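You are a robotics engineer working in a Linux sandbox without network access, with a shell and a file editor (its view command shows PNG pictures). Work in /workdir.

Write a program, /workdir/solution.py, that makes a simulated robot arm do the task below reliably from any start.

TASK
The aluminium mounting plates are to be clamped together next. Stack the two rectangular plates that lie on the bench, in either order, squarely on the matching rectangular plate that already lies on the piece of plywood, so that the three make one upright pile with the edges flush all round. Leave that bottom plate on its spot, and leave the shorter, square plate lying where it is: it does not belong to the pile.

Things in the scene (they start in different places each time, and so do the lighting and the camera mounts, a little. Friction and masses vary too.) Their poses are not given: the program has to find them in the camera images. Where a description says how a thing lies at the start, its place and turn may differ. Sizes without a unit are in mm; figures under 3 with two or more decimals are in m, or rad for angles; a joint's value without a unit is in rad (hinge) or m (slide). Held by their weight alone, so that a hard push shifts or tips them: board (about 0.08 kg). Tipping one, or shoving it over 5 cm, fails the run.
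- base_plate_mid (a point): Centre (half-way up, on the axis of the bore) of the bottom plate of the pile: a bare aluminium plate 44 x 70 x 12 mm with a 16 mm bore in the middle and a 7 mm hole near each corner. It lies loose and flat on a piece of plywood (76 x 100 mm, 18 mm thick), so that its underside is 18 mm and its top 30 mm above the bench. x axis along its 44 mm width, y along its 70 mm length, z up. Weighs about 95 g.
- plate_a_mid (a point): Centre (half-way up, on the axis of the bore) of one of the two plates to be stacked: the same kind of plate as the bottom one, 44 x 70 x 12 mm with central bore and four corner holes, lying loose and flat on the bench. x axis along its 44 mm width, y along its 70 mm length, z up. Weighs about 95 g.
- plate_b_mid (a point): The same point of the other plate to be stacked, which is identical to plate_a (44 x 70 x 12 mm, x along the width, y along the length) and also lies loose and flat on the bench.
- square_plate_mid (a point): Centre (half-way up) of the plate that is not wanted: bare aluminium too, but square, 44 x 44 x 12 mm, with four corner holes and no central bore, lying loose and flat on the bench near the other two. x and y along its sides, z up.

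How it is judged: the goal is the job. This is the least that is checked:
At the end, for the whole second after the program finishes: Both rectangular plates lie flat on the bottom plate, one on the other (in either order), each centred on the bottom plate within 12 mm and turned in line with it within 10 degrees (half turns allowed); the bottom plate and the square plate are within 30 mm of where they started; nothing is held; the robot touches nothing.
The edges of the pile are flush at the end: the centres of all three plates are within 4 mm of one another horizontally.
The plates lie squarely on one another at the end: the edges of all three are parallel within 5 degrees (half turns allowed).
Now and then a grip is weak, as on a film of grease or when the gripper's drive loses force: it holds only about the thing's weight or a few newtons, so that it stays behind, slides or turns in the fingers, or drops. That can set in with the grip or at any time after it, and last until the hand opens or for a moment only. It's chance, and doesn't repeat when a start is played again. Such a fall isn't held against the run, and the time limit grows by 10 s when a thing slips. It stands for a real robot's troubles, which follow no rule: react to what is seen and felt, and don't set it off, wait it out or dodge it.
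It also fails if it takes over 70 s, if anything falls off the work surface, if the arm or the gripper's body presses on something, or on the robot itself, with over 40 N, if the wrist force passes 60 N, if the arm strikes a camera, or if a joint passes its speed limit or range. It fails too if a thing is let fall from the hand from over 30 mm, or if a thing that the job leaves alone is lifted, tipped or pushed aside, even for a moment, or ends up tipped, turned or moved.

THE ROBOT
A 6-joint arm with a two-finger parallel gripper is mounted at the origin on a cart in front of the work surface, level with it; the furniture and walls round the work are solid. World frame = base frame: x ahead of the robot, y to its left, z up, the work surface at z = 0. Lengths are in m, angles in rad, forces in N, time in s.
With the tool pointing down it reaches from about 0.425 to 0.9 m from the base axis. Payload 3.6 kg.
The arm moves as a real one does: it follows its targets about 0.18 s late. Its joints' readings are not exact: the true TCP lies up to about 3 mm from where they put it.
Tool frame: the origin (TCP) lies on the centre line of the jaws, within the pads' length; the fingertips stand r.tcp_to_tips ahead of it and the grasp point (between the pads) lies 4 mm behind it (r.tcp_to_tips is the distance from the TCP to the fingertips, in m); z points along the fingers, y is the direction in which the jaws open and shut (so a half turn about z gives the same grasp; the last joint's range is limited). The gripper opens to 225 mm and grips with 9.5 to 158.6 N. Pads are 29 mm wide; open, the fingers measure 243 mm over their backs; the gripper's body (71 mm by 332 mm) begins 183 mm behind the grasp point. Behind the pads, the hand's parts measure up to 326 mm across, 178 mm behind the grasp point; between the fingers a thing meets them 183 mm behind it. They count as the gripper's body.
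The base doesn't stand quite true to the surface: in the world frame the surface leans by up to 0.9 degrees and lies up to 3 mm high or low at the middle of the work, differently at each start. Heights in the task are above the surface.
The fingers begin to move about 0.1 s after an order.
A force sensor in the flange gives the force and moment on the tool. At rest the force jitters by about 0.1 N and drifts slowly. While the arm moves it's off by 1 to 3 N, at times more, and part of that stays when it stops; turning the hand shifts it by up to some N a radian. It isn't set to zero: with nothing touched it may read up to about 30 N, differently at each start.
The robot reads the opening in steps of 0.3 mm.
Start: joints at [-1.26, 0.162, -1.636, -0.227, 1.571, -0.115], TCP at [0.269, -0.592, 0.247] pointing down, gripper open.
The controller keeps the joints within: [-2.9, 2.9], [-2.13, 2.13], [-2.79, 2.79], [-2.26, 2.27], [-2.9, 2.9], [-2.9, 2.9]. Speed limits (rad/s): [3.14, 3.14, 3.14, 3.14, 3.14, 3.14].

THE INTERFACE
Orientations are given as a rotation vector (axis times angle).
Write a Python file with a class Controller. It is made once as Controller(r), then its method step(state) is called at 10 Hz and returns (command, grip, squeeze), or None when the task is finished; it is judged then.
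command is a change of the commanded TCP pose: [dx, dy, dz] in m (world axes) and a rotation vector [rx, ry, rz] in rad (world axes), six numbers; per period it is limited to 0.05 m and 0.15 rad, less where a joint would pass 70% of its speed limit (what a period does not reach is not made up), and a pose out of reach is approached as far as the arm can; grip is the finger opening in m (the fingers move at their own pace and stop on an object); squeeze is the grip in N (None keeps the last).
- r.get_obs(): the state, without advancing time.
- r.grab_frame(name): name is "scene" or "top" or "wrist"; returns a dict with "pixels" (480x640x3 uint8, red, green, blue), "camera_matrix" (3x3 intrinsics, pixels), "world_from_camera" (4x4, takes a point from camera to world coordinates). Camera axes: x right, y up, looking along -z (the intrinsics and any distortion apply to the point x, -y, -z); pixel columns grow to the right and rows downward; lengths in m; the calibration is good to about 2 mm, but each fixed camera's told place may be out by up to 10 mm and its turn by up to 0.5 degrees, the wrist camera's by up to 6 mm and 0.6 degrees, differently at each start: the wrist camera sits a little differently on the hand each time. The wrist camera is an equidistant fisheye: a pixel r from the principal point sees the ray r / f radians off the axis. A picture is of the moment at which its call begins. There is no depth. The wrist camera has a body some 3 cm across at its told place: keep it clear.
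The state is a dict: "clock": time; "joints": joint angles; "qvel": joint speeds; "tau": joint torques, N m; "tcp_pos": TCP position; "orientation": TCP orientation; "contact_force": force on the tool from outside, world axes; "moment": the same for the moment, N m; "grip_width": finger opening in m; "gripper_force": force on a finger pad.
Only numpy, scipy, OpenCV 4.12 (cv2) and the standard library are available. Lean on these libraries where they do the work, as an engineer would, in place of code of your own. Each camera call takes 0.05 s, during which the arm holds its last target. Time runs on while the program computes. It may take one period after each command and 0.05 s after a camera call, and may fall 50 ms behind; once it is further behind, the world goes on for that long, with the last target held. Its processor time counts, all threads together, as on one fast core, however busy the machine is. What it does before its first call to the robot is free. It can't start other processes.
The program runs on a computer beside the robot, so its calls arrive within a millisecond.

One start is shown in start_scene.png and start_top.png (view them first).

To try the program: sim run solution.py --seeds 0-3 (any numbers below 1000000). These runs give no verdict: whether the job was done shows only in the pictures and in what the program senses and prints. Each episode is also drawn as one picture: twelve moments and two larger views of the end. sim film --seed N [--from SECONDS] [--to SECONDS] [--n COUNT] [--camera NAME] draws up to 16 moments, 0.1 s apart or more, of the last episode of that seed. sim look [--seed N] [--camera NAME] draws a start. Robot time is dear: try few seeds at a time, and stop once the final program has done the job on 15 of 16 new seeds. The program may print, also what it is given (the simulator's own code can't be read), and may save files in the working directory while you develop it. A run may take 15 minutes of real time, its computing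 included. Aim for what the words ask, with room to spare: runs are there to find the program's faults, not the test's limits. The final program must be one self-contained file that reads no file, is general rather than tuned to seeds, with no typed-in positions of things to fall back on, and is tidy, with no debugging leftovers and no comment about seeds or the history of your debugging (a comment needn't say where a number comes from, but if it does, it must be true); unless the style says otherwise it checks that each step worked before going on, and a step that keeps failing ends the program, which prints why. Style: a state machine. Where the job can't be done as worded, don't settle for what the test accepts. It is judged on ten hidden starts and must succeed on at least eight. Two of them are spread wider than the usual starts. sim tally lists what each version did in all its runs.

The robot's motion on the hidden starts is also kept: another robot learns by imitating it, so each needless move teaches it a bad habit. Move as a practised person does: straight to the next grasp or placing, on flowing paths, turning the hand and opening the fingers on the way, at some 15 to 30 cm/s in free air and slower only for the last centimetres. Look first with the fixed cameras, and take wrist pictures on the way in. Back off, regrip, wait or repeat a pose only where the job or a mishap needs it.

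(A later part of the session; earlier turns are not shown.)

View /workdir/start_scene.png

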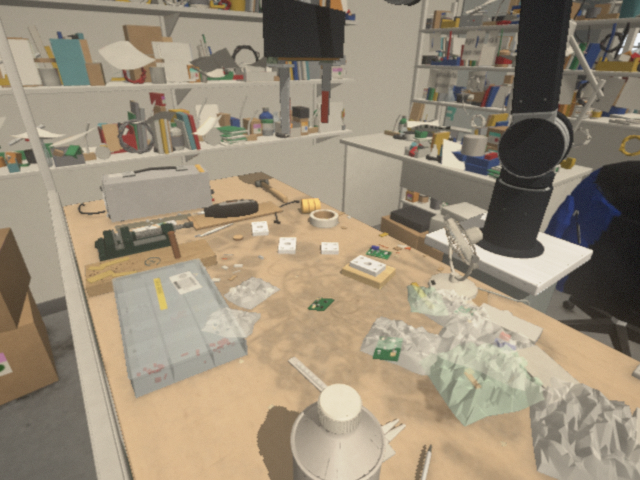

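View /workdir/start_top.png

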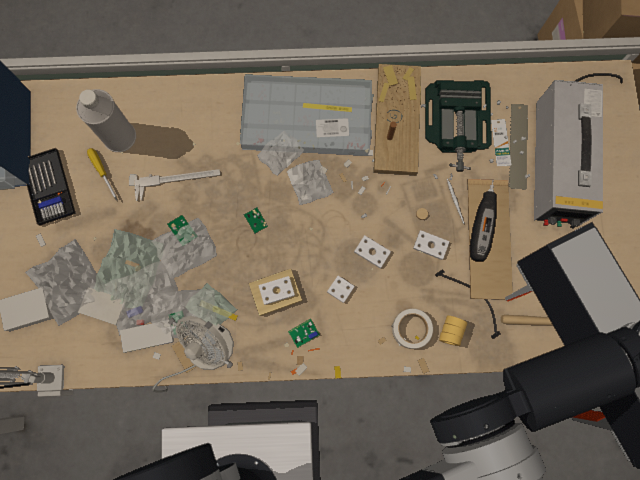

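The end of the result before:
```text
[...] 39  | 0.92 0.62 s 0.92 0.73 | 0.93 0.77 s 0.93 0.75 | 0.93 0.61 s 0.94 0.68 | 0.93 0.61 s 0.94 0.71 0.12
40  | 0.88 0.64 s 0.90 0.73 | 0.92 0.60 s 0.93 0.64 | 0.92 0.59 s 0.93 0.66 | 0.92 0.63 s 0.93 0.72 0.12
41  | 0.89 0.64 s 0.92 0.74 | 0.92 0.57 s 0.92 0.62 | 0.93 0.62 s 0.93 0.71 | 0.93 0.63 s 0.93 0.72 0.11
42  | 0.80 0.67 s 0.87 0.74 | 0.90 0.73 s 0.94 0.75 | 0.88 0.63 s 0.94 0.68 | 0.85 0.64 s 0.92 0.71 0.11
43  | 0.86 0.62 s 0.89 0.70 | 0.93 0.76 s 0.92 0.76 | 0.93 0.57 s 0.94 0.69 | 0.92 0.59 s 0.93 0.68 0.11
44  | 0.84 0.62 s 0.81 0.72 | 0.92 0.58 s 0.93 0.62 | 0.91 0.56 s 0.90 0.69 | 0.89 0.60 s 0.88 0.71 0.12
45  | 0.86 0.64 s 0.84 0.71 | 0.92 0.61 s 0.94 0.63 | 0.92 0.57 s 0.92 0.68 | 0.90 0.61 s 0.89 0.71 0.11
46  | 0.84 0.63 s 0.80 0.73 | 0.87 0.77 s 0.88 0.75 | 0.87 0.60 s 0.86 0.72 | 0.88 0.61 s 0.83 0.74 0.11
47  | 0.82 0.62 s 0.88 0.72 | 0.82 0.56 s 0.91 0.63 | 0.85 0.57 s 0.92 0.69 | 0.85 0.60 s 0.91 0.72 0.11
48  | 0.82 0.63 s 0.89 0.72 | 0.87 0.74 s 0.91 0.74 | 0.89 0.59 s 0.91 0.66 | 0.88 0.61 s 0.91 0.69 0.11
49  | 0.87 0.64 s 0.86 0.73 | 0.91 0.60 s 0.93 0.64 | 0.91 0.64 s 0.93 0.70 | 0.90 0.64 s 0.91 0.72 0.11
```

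```bash
cd /workdir; python3 - <<'E'
import cv2,numpy as np
ims=[cv2.resize(cv2.imread(f'looks/top_{s}.png')[120:230,260:400],None,fx=5,fy=5,interpolation=cv2.INTER_CUBIC) for s in (16,34)]
cv2.imwrite('pics/a.png',np.hstack(ims))
E
sim look --seed 16
```

View /workdir/pics/a.png

```text
picture: /workdir/pics/look_46.png
```

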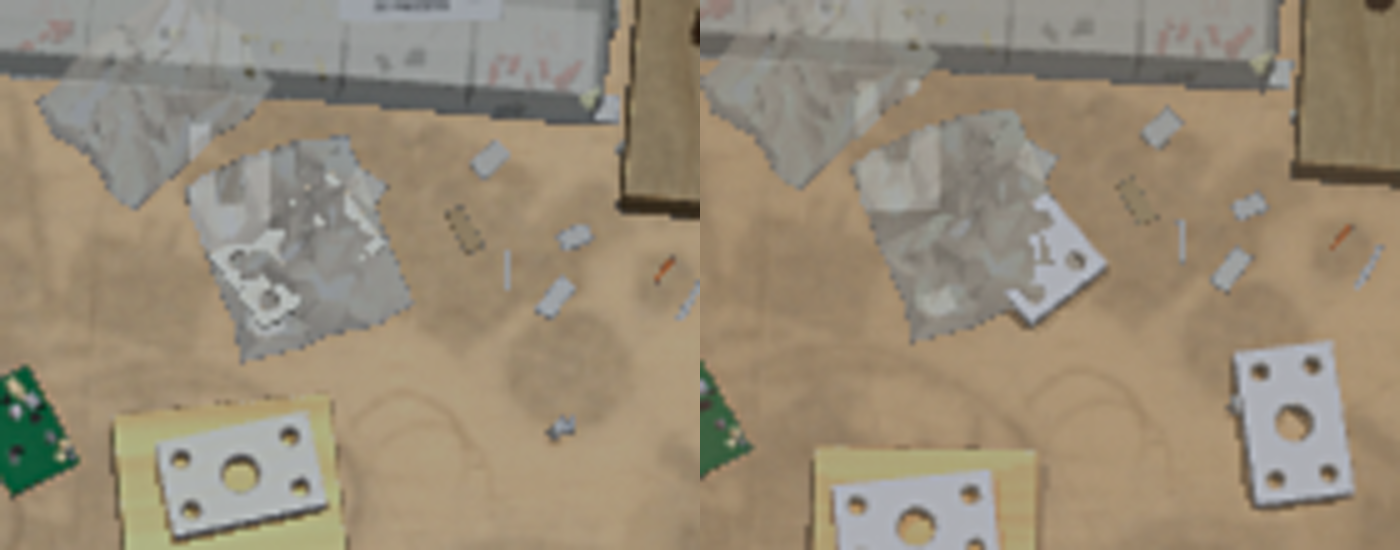

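```bash
cd /workdir; python3 - <<'E'
import cv2,numpy as np
ims=[]
for s in (16,34,20):
    im=np.log(cv2.imread(f'looks/top_{s}.png')[120:260,240:400].astype('f4')+5);c=im[...,0]-im[...,2]
    ims.append(cv2.resize(np.clip((c+.5)*400,0,255).astype('u1'),None,fx=3.5,fy=3.5,interpolation=cv2.INTER_CUBIC))
cv2.imwrite('pics/a.png',np.hstack(ims))
E
cat > probe1.py <<'E'
import numpy as np, pickle, os, time, cv2
from scipy.spatial.transform import Rotation as Rot
E
sed -n '3,/^if __name__/p' det.py | head -n -1 >> probe1.py
cat >> probe1.py <<'E'
def down(yaw): return Rot.from_rotvec([0,0,yaw])*Rot.from_rotvec([np.pi,0,0])
class Controller:
    def __init__(s,r):
        s.r=r;s.g=None;s.log=[];s.fr=[]
    def step(s,st):
        s.st=st;s.log.append((st,None if s.g is None else s.p.copy(),None if s.g is None else s.yaw))
        if s.g is None: s.g=s.run()
        try: return next(s.g)
        except StopIteration:
            pickle.dump((s.log,s.fr,s.top,s.pl),open('data/p1_%d.pkl'%int(s.top['world_from_camera'][0,3]*1e6),'wb'))
    def shot(s,tag):
        st=s.r.get_obs();f=s.r.grab_frame('wrist');f['st']=st;f['tag']=tag;s.fr.append(f)
    def move(s,p,yaw,T,tag=None,every=3):
        p0,y0=s.p.copy(),s.yaw;n=int(T*10)
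        for i in range(1,n+1):
            u=i/n;u=u*u*(3-2*u)
            q=p0+(np.array(p)-p0)*u;y=y0+(yaw-y0)*u
            c=np.r_[q-s.p,0,0,y-s.yaw];s.p=q;s.yaw=y
            if tag and i%every==0:s.shot(tag)
            yield c,s.w,s.sq
    def touch(s,v=.001):
        f0=s.st['contact_force'][2]
        for i in range(60):
            if s.st['contact_force'][2]-f0>4:break
            s.p[2]-=v;yield [0,0,-v,0,0,0],s.w,s.sq
        for i in range(4):
            print('touch',s.p[2],s.st['tcp_pos'][2],s.st['contact_force'][2]-f0);yield [0]*6,s.w,s.sq
    def run(s):
        s.p=s.st['tcp_pos'].copy();M=Rot.from_rotvec(s.st['orientation']).as_matrix();s.yaw=np.arctan2(M[1,0],M[0,0])
        s.top=s.r.grab_frame('top');s.shot('start');s.w=.09;s.sq=40
        pl=sorted(search(s.top,np.array([.58,-.17]),.42,.015,1)[0][:3],key=lambda h:h[1][1]);s.pl=pl;print(pl)
        near=lambda a:s.yaw+(a+np.pi/2-s.yaw+np.pi/2)%np.pi-np.pi/2
        a=pl[1];y=near(a[2])
        yield from s.move([*a[1],.08],y,2.5,'a')
        yield from s.move([*a[1],.021],y,1.2,'a')
        yield from s.touch()
        s.shot('touch')
        yield from s.move(s.p+[0,0,.005],y,.4)
        s.w=0.03
        for i in range(12):
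            print(s.st['clock'],s.st['grip_width'],s.st['gripper_force'],s.st['contact_force']);yield [0]*6,s.w,s.sq
        s.shot('held')
        yield from s.move([*a[1],.07],y,.8,'held')
        b=pl[2];y=near(b[2])
        yield from s.move([*b[1],.07],y,1.8,'held',2)
        yield from s.move([*b[1],.05],y,.6,'held')
        yield from s.touch(.0015)
        s.w=.07
        for i in range(6):
            print(s.st['clock'],s.st['grip_width'],s.st['gripper_force'],s.st['contact_force']);yield [0]*6,s.w,s.sq
        yield from s.move([*b[1],.09],y,.8,'pile',2)
        u=b[1]/np.linalg.norm(b[1])
        yield from s.move([*(u*.37),.07],y,1.5)
        yield from s.move(s.p,y,.5)
        print(np.linalg.norm(s.st['tcp_pos'][:2]),s.st['tcp_pos'],s.st['joints'],s.st['orientation'])
E
sim run probe1.py --seeds 0
```

View /workdir/pics/a.png

```text
seed 0: stopped at 6.08 s: the force at the wrist passed 60 N (6.08 s, 0.1 s of it while the program computed)
  peaks (forces smoothed over 0.04 s; joint_speed as a share of its limit): {'wrist_N': 60.11, 'joint_speed': 0.22}
  printed:
    [(np.float32(0.9242386), array([ 0.54036414, -0.40534867]), np.float64(2.0943951023931953)), (np.float32(0.91078854), array([ 0.524, -0.226]), np.float64(0.0)), (np.float32(0.9147126), array([ 0.48086106, -0.08029231]), np.float64(3.010692959690218))]
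    touch 0.005999999999999993 0.008489711956170263 37.090404248686035
seed 0 drawn, picture: /workdir/pics/film_3_0.png
1 run
```

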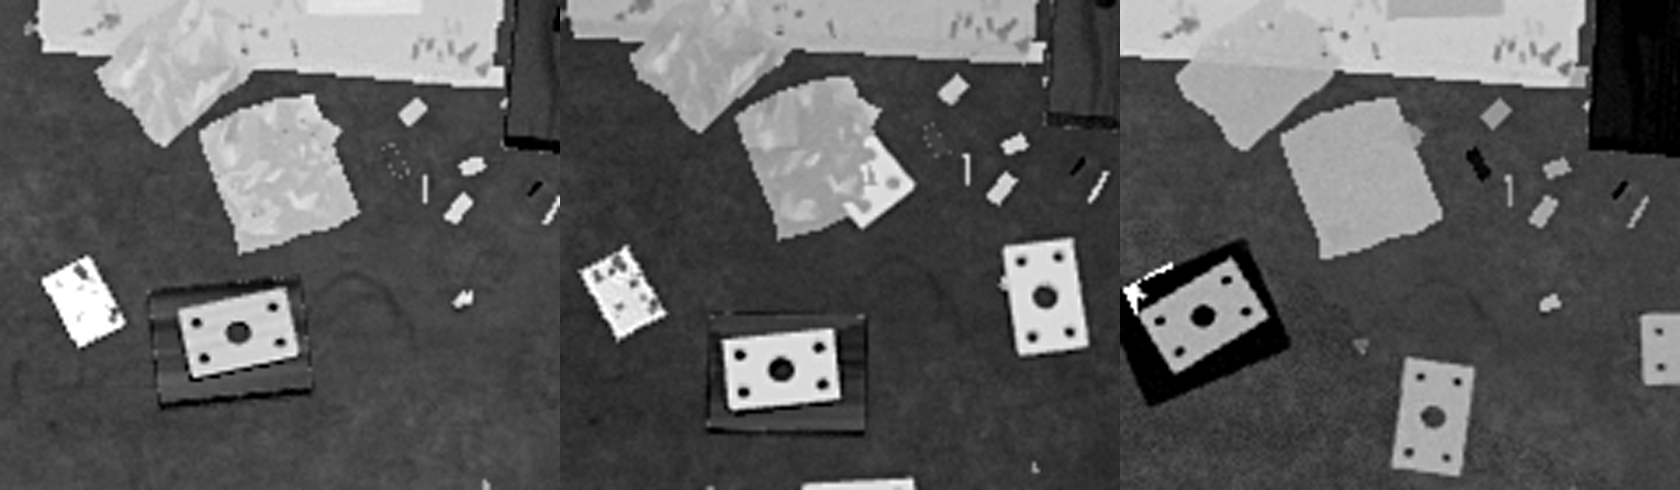

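```bash
cd /workdir; python3 - <<'E'
s=open('probe1.py').read()
s=s.replace("def touch(s,v=.001):\n        f0","def touch(s,v=.0003):\n        for i in range(3): yield [0]*6,s.w,s.sq\n        f0")
s=s.replace("""            s.p[2]-=v;yield [0,0,-v,0,0,0],s.w,s.sq
""","""            s.p[2]-=v;yield [0,0,-v,0,0,0],s.w,s.sq
        print('hit',s.p[2],s.st['tcp_pos'][2],s.st['contact_force'][2]-f0)
        s.p[2]+=3*v;yield [0,0,3*v,0,0,0],s.w,s.sq
""")
s=s.replace("[*a[1],.021]","[*a[1],.0115]").replace("[0,0,.005]","[0,0,.003]").replace("s.sq=40","s.sq=15").replace("[*b[1],.05]","[*b[1],.047]").replace("s.touch(.0015)","s.touch(.0005)")
s=s.replace("        u=b[1]/np","        pickle.dump((s.log,s.fr,s.top,s.pl),open('data/p1_%d.pkl'%int(s.top['world_from_camera'][0,3]*1e6),'wb'))\n        u=b[1]/np").replace("u*.37),.07]","u*.37),.09]")
open('probe1.py','w').write(s)
E
sim run probe1.py --seeds 0
```

```text
seed 0: ran (19.55 s, 0.1 s of it while the program computed)
  peaks (forces smoothed over 0.04 s; joint_speed as a share of its limit): {'wrist_N': 32.18, 'joint_speed': 0.22}
  printed:
    [(np.float32(0.9242386), array([ 0.54036414, -0.40534867]), np.float64(2.0943951023931953)), (np.float32(0.91078854), array([ 0.524, -0.226]), np.float64(0.0)), (np.float32(0.9147126), array([ 0.48086106, -0.08029231]), np.float64(3.010692959690218))]
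    hit 0.007599999999999997 0.008644858464128852 6.046863166050711
    touch 0.008499999999999997 0.00860499965161736 12.774035806323194
    touch 0.008499999999999997 0.008610724486666763 12.58391679209258
    touch 0.008499999999999997 0.008605147899190922 12.545145405991153
    touch 0.008499999999999997 0.008607474610060353 12.597178632401178
    7.05 0.09002500000000001 6.52008484583348 [ 5.78499522 15.09609384 -8.46089898]
    7.15 0.09002500000000001 4.047515387721887 [ 13.39117853  10.38016866 -13.67645612]
    7.25 0.08226900000000001 10.549500835477374 [-2.7929767  13.33951875 -2.31669395]
    7.35 0.068973 8.064910279645119 [ 1.56160984 12.37001187 -5.02794962]
    7.45 0.055400000000000005 7.3617332149297 [ 2.94478817 12.15274643 -6.51078124]
    7.55 0.044043 20.155061373661738 [ 4.8133088  11.93049449 -8.20028753]
    7.65 0.044043 18.278272456373088 [ 4.95632875 11.78211791 -8.85035747]
    7.75 0.044043 18.2866227204795 [ 4.85470108 11.91656835 -9.0895835 ]
    7.85 0.044043 18.285818882868625 [ 4.8776405  11.82343917 -9.06020813]
    7.95 0.044043 18.28745347185759 [ 5.04682278 11.960203   -9.01014574]
    8.05 0.044043 18.288616962963715 [ 5.03836776 12.05606508 -9.11349751]
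    8.15 0.044043 18.28832063038135 [ 4.97539974 12.05369308 -8.88051004]
    hit 0.03849999999999999 0.039977698905454793 7.12672954576081
    touch 0.039999999999999994 0.03997593316199497 8.131012106048452
    touch 0.039999999999999994 0.03998374864815958 8.064308930757704
    touch 0.039999999999999994 0.04000911030241569 8.002453573300066
    touch 0.039999999999999994 0.039997016921393555 8.034040573572522
    14.65 0.044043 17.59011332069349 [  8.20141357  12.23519884 -14.55370447]
    14.75 0.044043 17.589177083282266 [  8.13275767  12.16140611 -14.472891  ]
    14.85 0.052353000000000004 3.1320346939628507 [ 13.27584748  10.35418972 -15.4315091 ]
    14.95 0.065095 4.433324385609012 [ 13.22806312  10.69399079 -12.94644768]
    15.05 0.06925 4.809701037593186 [ 13.56098559  10.66923409 -11.76040733]
    15.15 0.069804 4.871361056284513 [ 13.25398301  10.74489239 -11.85156001]
    0.37015924753562246 [ 0.36505198 -0.06127739  0.0904836 ] [-0.36944955 -0.35670183 -2.59030306 -0.66279939  1.57050217  1.33233988] [ 2.07111207e+00 -2.36187321e+00  2.06268155e-04]
seed 0 drawn, picture: /workdir/pics/film_4_0.png
1 run
```

```bash
cd /workdir; python3 - <<'E'
import pickle,glob,cv2,numpy as np
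np.set_printoptions(precision=4,suppress=True,linewidth=200)
log,frs,top,pl=pickle.load(open(glob.glob('data/p1_*')[0],'rb'))
ims=[]
for i,f in enumerate(frs):
    im=f['pixels'][130:380,160:440].copy();cv2.putText(im,f"{i} {f['tag']} {f['st']['tcp_pos'][2]:.3f}",(3,14),0,.5,(0,0,255),1);ims.append(im)
print(len(ims))
while len(ims)%7: ims.append(ims[0]*0)
cv2.imwrite('pics/a.png',np.vstack([np.hstack(ims[i:i+7]) for i in range(0,len(ims),7)])[...,::-1])
for st,p,y in log[1:135]: print('%.2f'%st['clock'],p,st['tcp_pos']-p,st['contact_force'].round(1),round(st['gripper_force'],1),round(st['grip_width'],4))
E
```

View /workdir/pics/a.png

View /workdir/pics/film_4_0.png

```text
32
0.30 [ 0.2696 -0.59    0.2453] [-0.0012 -0.0017  0.0008] [  6.8  13.1 -21.9] 0.0 0.2249
0.40 [ 0.273  -0.5851  0.243 ] [-0.0045 -0.0066  0.003 ] [  5.7  12.8 -21.6] 0.0 0.2166
0.55 [ 0.2786 -0.5772  0.2395] [-0.007  -0.0104  0.0042] [  6.   12.3 -22.4] 0.0 0.1969
0.65 [ 0.2859 -0.5666  0.2347] [-0.0104 -0.0153  0.0066] [  5.9  13.1 -21.1] 0.0 0.1834
0.75 [ 0.295  -0.5537  0.2288] [-0.0131 -0.0195  0.0087] [  4.8  11.4 -20.6] 0.0 0.1701
0.90 [ 0.3055 -0.5386  0.222 ] [-0.0131 -0.0194  0.009 ] [  5.8  11.6 -21.8] 0.0 0.1499
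1.00 [ 0.3173 -0.5218  0.2143] [-0.0168 -0.0251  0.0118] [  6.7  12.3 -22.1] 0.0 0.1363
1.10 [ 0.3302 -0.5033  0.2059] [-0.0194 -0.0289  0.0135] [  6.9  12.3 -21.8] 0.0 0.1227
1.25 [ 0.3439 -0.4837  0.197 ] [-0.0177 -0.0263  0.0123] [  6.4  12.2 -21.4] 0.0 0.1025
1.35 [ 0.3584 -0.463   0.1876] [-0.0212 -0.0318  0.0149] [  6.1  12.9 -23.2] 0.0 0.092
1.45 [ 0.3733 -0.4416  0.1779] [-0.0231 -0.0347  0.0161] [  7.1  10.6 -21.7] 0.0 0.0903
1.60 [ 0.3885 -0.4198  0.168 ] [-0.02   -0.0297  0.0138] [  7.3  13.2 -21.3] 0.0 0.09
1.70 [ 0.4039 -0.3979  0.1581] [-0.023  -0.0345  0.0161] [  7.4  11.8 -21.5] 0.0 0.09
1.80 [ 0.4191 -0.3761  0.1482] [-0.0241 -0.0363  0.0168] [  7.2  12.6 -22.8] 0.0 0.09
1.95 [ 0.434  -0.3547  0.1385] [-0.0199 -0.0299  0.0153] [  9.6  11.9 -23. ] 0.0 0.09
2.05 [ 0.4485 -0.3341  0.1291] [-0.0215 -0.0339  0.0194] [  9.9  11.9 -20.4] 0.0 0.09
2.15 [ 0.4622 -0.3144  0.1201] [-0.0216 -0.0345  0.0202] [  7.7  13.2 -22.4] 0.0 0.09
2.30 [ 0.4751 -0.296   0.1118] [-0.0169 -0.027   0.0168] [  8.5  13.2 -21. ] 0.0 0.09
2.40 [ 0.4869 -0.2791  0.1041] [-0.0178 -0.0288  0.0178] [  8.9  11.5 -22.6] 0.0 0.09
2.50 [ 0.4974 -0.264   0.0973] [-0.0169 -0.0275  0.0172] [  8.7  12.1 -22.5] 0.0 0.09
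2.65 [ 0.5065 -0.2511  0.0914] [-0.012  -0.0199  0.0137] [  9.7  11.9 -21.9] 0.0 0.09
2.75 [ 0.5138 -0.2405  0.0866] [-0.0114 -0.0193  0.0136] [ 10.2  13.  -23. ] 0.0 0.09
2.85 [ 0.5194 -0.2326  0.083 ] [-0.0094 -0.0163  0.0122] [ 10.3  11.3 -21.5] 0.0 0.09
3.00 [ 0.5228 -0.2277  0.0808] [-0.0048 -0.0092  0.0084] [  9.4  10.9 -21.5] 0.0 0.09
3.10 [ 0.524 -0.226  0.08 ] [-0.0029 -0.0058  0.0055] [ 10.7  13.1 -21.8] 0.0 0.09
3.20 [ 0.524  -0.226   0.0787] [-0.001  -0.0025  0.0042] [  9.8  11.9 -22. ] 0.0 0.09
3.30 [ 0.524  -0.226   0.0749] [-0.0001 -0.0011  0.0058] [ 10.   11.8 -21.5] 0.0 0.09
3.45 [ 0.524  -0.226   0.0693] [ 0.0001 -0.0004  0.0072] [  9.4  12.  -20.8] 0.0 0.09
3.55 [ 0.524  -0.226   0.0622] [ 0.0003 -0.0005  0.0104] [ 10.1  11.5 -21.5] 0.0 0.09
3.65 [ 0.524  -0.226   0.0542] [ 0.0002 -0.0004  0.0125] [  9.4  11.9 -21.7] 0.0 0.09
3.80 [ 0.524  -0.226   0.0457] [ 0.     -0.0002  0.0114] [ 10.1  11.6 -21. ] 0.0 0.09
3.90 [ 0.524  -0.226   0.0373] [ 0.0002 -0.0003  0.0134] [ 10.2  11.5 -21.9] 0.0 0.09
4.00 [ 0.524  -0.226   0.0293] [ 0.0002 -0.0003  0.0137] [  9.   12.6 -21.7] 0.0 0.09
4.15 [ 0.524  -0.226   0.0222] [-0.     -0.0002  0.0102] [  9.9  11.6 -21.9] 0.0 0.09
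4.25 [ 0.524  -0.226   0.0166] [ 0.0002 -0.0003  0.0102] [ 10.2  11.3 -21. ] 0.0 0.09
4.35 [ 0.524  -0.226   0.0128] [ 0.0001 -0.0003  0.0081] [  9.9  11.4 -22.7] 0.0 0.09
4.50 [ 0.524  -0.226   0.0115] [ 0.     -0.0002  0.0035] [ 10.   12.  -22.1] 0.0 0.09
4.60 [ 0.524  -0.226   0.0115] [ 0.0001 -0.0002  0.0017] [ 10.1  12.2 -21.9] 0.0 0.09
4.70 [ 0.524  -0.226   0.0115] [ 0.0001 -0.0003  0.0009] [  9.6  11.9 -21.6] 0.0 0.09
4.80 [ 0.524  -0.226   0.0115] [ 0.0002 -0.0003  0.0007] [  9.8  12.  -21.8] 0.0 0.09
4.90 [ 0.524  -0.226   0.0112] [ 0.0002 -0.0003  0.0009] [  9.8  12.  -21.6] 0.0 0.09
5.00 [ 0.524  -0.226   0.0109] [ 0.0002 -0.0003  0.001 ] [  9.7  12.  -21.5] 0.0 0.09
5.10 [ 0.524  -0.226   0.0106] [ 0.0002 -0.0002  0.001 ] [  9.6  11.9 -21.9] 0.0 0.09
5.20 [ 0.524  -0.226   0.0103] [ 0.0001 -0.0003  0.001 ] [  9.6  11.7 -21.9] 0.0 0.09
5.30 [ 0.524 -0.226  0.01 ] [ 0.0001 -0.0002  0.001 ] [  9.9  11.9 -21.8] 0.0 0.09
5.40 [ 0.524  -0.226   0.0097] [ 0.0001 -0.0002  0.001 ] [  9.6  12.2 -21.9] 0.0 0.09
5.50 [ 0.524  -0.226   0.0094] [ 0.0001 -0.0003  0.001 ] [  9.6  11.7 -21.8] 0.0 0.09
5.60 [ 0.524  -0.226   0.0091] [ 0.0001 -0.0002  0.001 ] [  9.6  11.7 -21.6] 0.0 0.09
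5.70 [ 0.524  -0.226   0.0088] [ 0.0001 -0.0002  0.001 ] [  9.7  11.9 -21.6] 0.0 0.09
5.80 [ 0.524  -0.226   0.0085] [ 0.0001 -0.0002  0.001 ] [  9.9  11.9 -21.7] 0.0 0.09
5.90 [ 0.524  -0.226   0.0082] [ 0.0001 -0.0002  0.001 ] [  9.9  11.7 -21.5] 0.0 0.09
6.00 [ 0.524  -0.226   0.0079] [ 0.0001 -0.0002  0.001 ] [ 10.3  12.1 -21.4] 0.0 0.09
6.10 [ 0.524  -0.226   0.0076] [ 0.0002 -0.0003  0.001 ] [  7.4  14.  -15.7] 2.9 0.09
6.20 [ 0.524  -0.226   0.0085] [ 0.0002 -0.0003  0.0001] [ 4.3 16.1 -9. ] 6.4 0.09
6.30 [ 0.524  -0.226   0.0085] [ 0.0002 -0.0003  0.0001] [ 4.4 16.  -9.2] 6.3 0.09
6.40 [ 0.524  -0.226   0.0085] [ 0.0002 -0.0003  0.0001] [ 4.5 15.9 -9.2] 6.3 0.09
6.50 [ 0.524  -0.226   0.0085] [ 0.0002 -0.0003  0.0001] [ 4.7 16.1 -9.2] 6.3 0.09
6.60 [ 0.524  -0.226   0.0085] [ 0.0001 -0.0003  0.0001] [ 4.6 15.9 -9.2] 6.3 0.09
6.75 [ 0.524 -0.226  0.009] [ 0.0002 -0.0003 -0.0004] [ 4.7 16.1 -9. ] 6.3 0.09
6.85 [ 0.524 -0.226  0.01 ] [ 0.0002 -0.0003 -0.0014] [ 4.7 15.9 -9.1] 6.3 0.09
6.95 [ 0.524 -0.226  0.011] [ 0.0002 -0.0003 -0.0025] [ 4.5 16.1 -9.1] 6.3 0.09
7.05 [ 0.524  -0.226   0.0115] [ 0.0001 -0.0003 -0.0029] [ 5.8 15.1 -8.5] 6.5 0.09
7.15 [ 0.524  -0.226   0.0115] [ 0.0001 -0.0002 -0.0029] [ 13.4  10.4 -13.7] 4.0 0.09
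7.25 [ 0.524  -0.226   0.0115] [-0.0011 -0.0005 -0.0031] [-2.8 13.3 -2.3] 10.5 0.0823
7.35 [ 0.524  -0.226   0.0115] [-0.0011 -0.0005 -0.003 ] [ 1.6 12.4 -5. ] 8.1 0.069
7.45 [ 0.524  -0.226   0.0115] [-0.0011 -0.0004 -0.0031] [ 2.9 12.2 -6.5] 7.4 0.0554
7.55 [ 0.524  -0.226   0.0115] [-0.0011 -0.0004 -0.0031] [ 4.8 11.9 -8.2] 20.2 0.044
7.65 [ 0.524  -0.226   0.0115] [-0.0011 -0.0004 -0.0031] [ 5.  11.8 -8.9] 18.3 0.044
7.75 [ 0.524  -0.226   0.0115] [-0.0011 -0.0004 -0.0031] [ 4.9 11.9 -9.1] 18.3 0.044
7.85 [ 0.524  -0.226   0.0115] [-0.001  -0.0004 -0.003 ] [ 4.9 11.8 -9.1] 18.3 0.044
7.95 [ 0.524  -0.226   0.0115] [-0.0011 -0.0004 -0.0031] [ 5. 12. -9.] 18.3 0.044
8.05 [ 0.524  -0.226   0.0115] [-0.001  -0.0005 -0.003 ] [ 5.  12.1 -9.1] 18.3 0.044
8.15 [ 0.524  -0.226   0.0115] [-0.0011 -0.0004 -0.0031] [ 5.  12.1 -8.9] 18.3 0.044
8.25 [ 0.524  -0.226   0.0115] [-0.0011 -0.0004 -0.003 ] [ 5.  11.8 -8.8] 18.3 0.044
8.40 [ 0.524 -0.226  0.014] [-0.0011 -0.0004 -0.0055] [  9.5   9.3 -16.1] 16.9 0.044
8.50 [ 0.524  -0.226   0.0206] [-0.0028  0.0006 -0.0119] [ 10.5  11.8 -24.2] 15.0 0.044
8.65 [ 0.524 -0.226  0.03 ] [-0.0038  0.0013 -0.015 ] [  9.6  10.4 -25.2] 15.0 0.044
8.75 [ 0.524  -0.226   0.0408] [-0.0023  0.0004 -0.0175] [ 10.9  12.3 -23.8] 15.0 0.044
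8.85 [ 0.524  -0.226   0.0515] [-0.0013 -0.0003 -0.018 ] [  9.1  12.3 -24.3] 15.0 0.044
9.00 [ 0.524  -0.226   0.0609] [-0.0007 -0.0006 -0.0136] [  9.7  11.2 -22.7] 15.0 0.044
9.10 [ 0.524  -0.226   0.0675] [-0.0005 -0.0003 -0.0124] [  9.3  11.8 -23.4] 15.0 0.044
9.20 [ 0.524 -0.226  0.07 ] [-0.0001 -0.0004 -0.0074] [ 10.1  11.2 -22.8] 15.0 0.044
9.30 [ 0.5236 -0.2247  0.07  ] [ 0.0005 -0.0017 -0.0025] [  9.5  10.4 -22.7] 15.0 0.044
9.45 [ 0.5225 -0.221   0.07  ] [ 0.0013 -0.0041 -0.0001] [  9.6  11.7 -23.6] 15.0 0.044
9.55 [ 0.5208 -0.2152  0.07  ] [ 0.0041 -0.0087  0.0019] [  9.8  11.3 -24.1] 15.0 0.044
9.70 [ 0.5186 -0.2076  0.07  ] [ 0.0054 -0.011   0.0029] [ 10.7  10.9 -22.9] 15.0 0.044
9.80 [ 0.5159 -0.1985  0.07  ] [ 0.0045 -0.0135  0.0012] [ 10.3  11.1 -22.7] 15.0 0.044
9.95 [ 0.5128 -0.1882  0.07  ] [ 0.0037 -0.0128  0.0003] [ 10.   11.2 -23.4] 15.0 0.044
10.05 [ 0.5095 -0.177   0.07  ] [ 0.005  -0.0164  0.0005] [ 10.2  11.9 -23.4] 15.0 0.044
10.20 [ 0.506  -0.1652  0.07  ] [ 0.0047 -0.0153  0.0004] [ 10.   11.5 -23.7] 15.0 0.044
10.30 [ 0.5024 -0.1531  0.07  ] [ 0.0057 -0.0183  0.0005] [ 10.6  10.3 -22.4] 15.0 0.044
10.45 [ 0.4989 -0.1411  0.07  ] [ 0.005  -0.016   0.0005] [ 10.2  11.7 -23.7] 15.0 0.044
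10.55 [ 0.4954 -0.1293  0.07  ] [ 0.0057 -0.0183  0.0005] [ 11.2  10.6 -22.3] 15.0 0.044
10.70 [ 0.492  -0.1181  0.07  ] [ 0.0047 -0.0152  0.0005] [ 11.6  10.3 -21.9] 15.0 0.044
10.80 [ 0.489  -0.1078  0.07  ] [ 0.0052 -0.0165  0.0005] [  9.6   9.5 -22.7] 15.0 0.044
10.95 [ 0.4863 -0.0987  0.07  ] [ 0.004  -0.0128  0.0005] [ 11.5  10.4 -23.3] 15.0 0.044
11.05 [ 0.4841 -0.0911  0.07  ] [ 0.004  -0.0128  0.0005] [ 11.9  11.3 -22.9] 15.0 0.044
11.20 [ 0.4823 -0.0853  0.07  ] [ 0.0028 -0.0087  0.0005] [  9.9  11.9 -23.6] 15.0 0.044
11.30 [ 0.4812 -0.0816  0.07  ] [ 0.0024 -0.0073  0.0005] [ 10.1  10.7 -22.6] 15.0 0.044
11.45 [ 0.4809 -0.0803  0.07  ] [ 0.0011 -0.0031  0.0005] [ 10.6  11.1 -23.7] 15.0 0.044
11.55 [ 0.4809 -0.0803  0.0683] [ 0.0006 -0.0013  0.0021] [ 10.8  11.5 -22.8] 15.0 0.044
11.65 [ 0.4809 -0.0803  0.064 ] [ 0.0007 -0.0006  0.0062] [ 10.8  11.3 -22.8] 15.0 0.044
11.80 [ 0.4809 -0.0803  0.0585] [ 0.0016 -0.0006  0.01  ] [ 10.7  11.2 -21.6] 15.0 0.044
11.90 [ 0.4809 -0.0803  0.053 ] [ 0.0012 -0.0004  0.0109] [ 11.4  10.8 -22.4] 15.0 0.044
12.00 [ 0.4809 -0.0803  0.0487] [ 0.0007 -0.0003  0.0094] [ 11.   10.7 -23.4] 15.0 0.044
12.15 [ 0.4809 -0.0803  0.047 ] [ 0.0002 -0.0001  0.0044] [ 11.3  11.2 -23.3] 15.0 0.044
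12.25 [ 0.4809 -0.0803  0.047 ] [ 0.0001 -0.0001  0.002 ] [ 10.7  11.9 -23. ] 15.0 0.044
12.35 [ 0.4809 -0.0803  0.047 ] [ 0.0002 -0.0001  0.0011] [ 10.7  11.7 -22.9] 15.0 0.044
12.45 [ 0.4809 -0.0803  0.047 ] [ 0.0002 -0.0001  0.0007] [ 10.3  11.5 -22.5] 15.0 0.044
12.55 [ 0.4809 -0.0803  0.0465] [ 0.0002 -0.0001  0.0011] [ 10.6  11.6 -22.3] 15.0 0.044
12.65 [ 0.4809 -0.0803  0.046 ] [ 0.0002 -0.0001  0.0013] [ 10.7  11.6 -22.4] 15.0 0.044
12.75 [ 0.4809 -0.0803  0.0455] [ 0.0002 -0.0002  0.0013] [ 10.2  11.2 -22.3] 15.0 0.044
12.85 [ 0.4809 -0.0803  0.045 ] [ 0.0001 -0.0004  0.0013] [ 10.6  11.5 -22.5] 15.0 0.044
12.95 [ 0.4809 -0.0803  0.0445] [ 0.0001 -0.0004  0.0013] [ 10.7  11.2 -22.5] 15.0 0.044
13.05 [ 0.4809 -0.0803  0.044 ] [ 0.0001 -0.0004  0.0013] [ 10.9  11.2 -22.5] 15.0 0.044
13.15 [ 0.4809 -0.0803  0.0435] [ 0.     -0.0004  0.0013] [ 11.1  11.2 -22.6] 15.0 0.044
13.25 [ 0.4809 -0.0803  0.043 ] [ 0.0001 -0.0004  0.0013] [ 10.8  11.3 -22.5] 15.0 0.044
13.35 [ 0.4809 -0.0803  0.0425] [ 0.0001 -0.0003  0.0013] [ 10.8  11.2 -22.4] 15.0 0.044
13.45 [ 0.4809 -0.0803  0.042 ] [ 0.     -0.0003  0.0013] [ 10.3  11.6 -22.2] 15.0 0.044
13.55 [ 0.4809 -0.0803  0.0415] [ 0.0001 -0.0003  0.0013] [ 10.4  11.6 -22.6] 15.0 0.044
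13.65 [ 0.4809 -0.0803  0.041 ] [ 0.0001 -0.0003  0.0013] [ 10.4  11.3 -22.8] 15.0 0.044
13.75 [ 0.4809 -0.0803  0.0405] [ 0.0001 -0.0004  0.0013] [ 10.5  11.3 -22.6] 15.0 0.044
13.85 [ 0.4809 -0.0803  0.04  ] [ 0.0001 -0.0004  0.0013] [ 10.6  11.4 -22.6] 15.0 0.044
13.95 [ 0.4809 -0.0803  0.0395] [ 0.0001 -0.0004  0.0013] [ 10.1  11.4 -22.5] 15.0 0.044
14.05 [ 0.4809 -0.0803  0.039 ] [ 0.0001 -0.0004  0.0013] [ 10.3  11.7 -22.6] 15.0 0.044
14.15 [ 0.4809 -0.0803  0.0385] [ 0.0003 -0.0004  0.0015] [  8.2  12.8 -15.3] 17.2 0.044
14.25 [ 0.4809 -0.0803  0.04  ] [ 0.0006 -0.0005 -0.    ] [  8.3  12.2 -14.3] 17.5 0.044
14.35 [ 0.4809 -0.0803  0.04  ] [ 0.0007 -0.0005 -0.    ] [  8.2  12.2 -14.4] 17.6 0.044
14.45 [ 0.4809 -0.0803  0.04  ] [ 0.0007 -0.0006  0.    ] [  8.1  12.2 -14.5] 17.6 0.044
14.55 [ 0.4809 -0.0803  0.04  ] [ 0.0007 -0.0005 -0.    ] [  8.1  12.3 -14.4] 17.6 0.044
14.65 [ 0.4809 -0.0803  0.04  ] [ 0.0006 -0.0006 -0.    ] [  8.2  12.2 -14.6] 17.6 0.044
14.75 [ 0.4809 -0.0803  0.04  ] [ 0.0007 -0.0006  0.    ] [  8.1  12.2 -14.5] 17.6 0.044
14.85 [ 0.4809 -0.0803  0.04  ] [ 0.0007 -0.0006  0.    ] [ 13.3  10.4 -15.4] 3.1 0.0524
14.95 [ 0.4809 -0.0803  0.04  ] [ 0.0007 -0.0006  0.    ] [ 13.2  10.7 -12.9] 4.4 0.0651
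```

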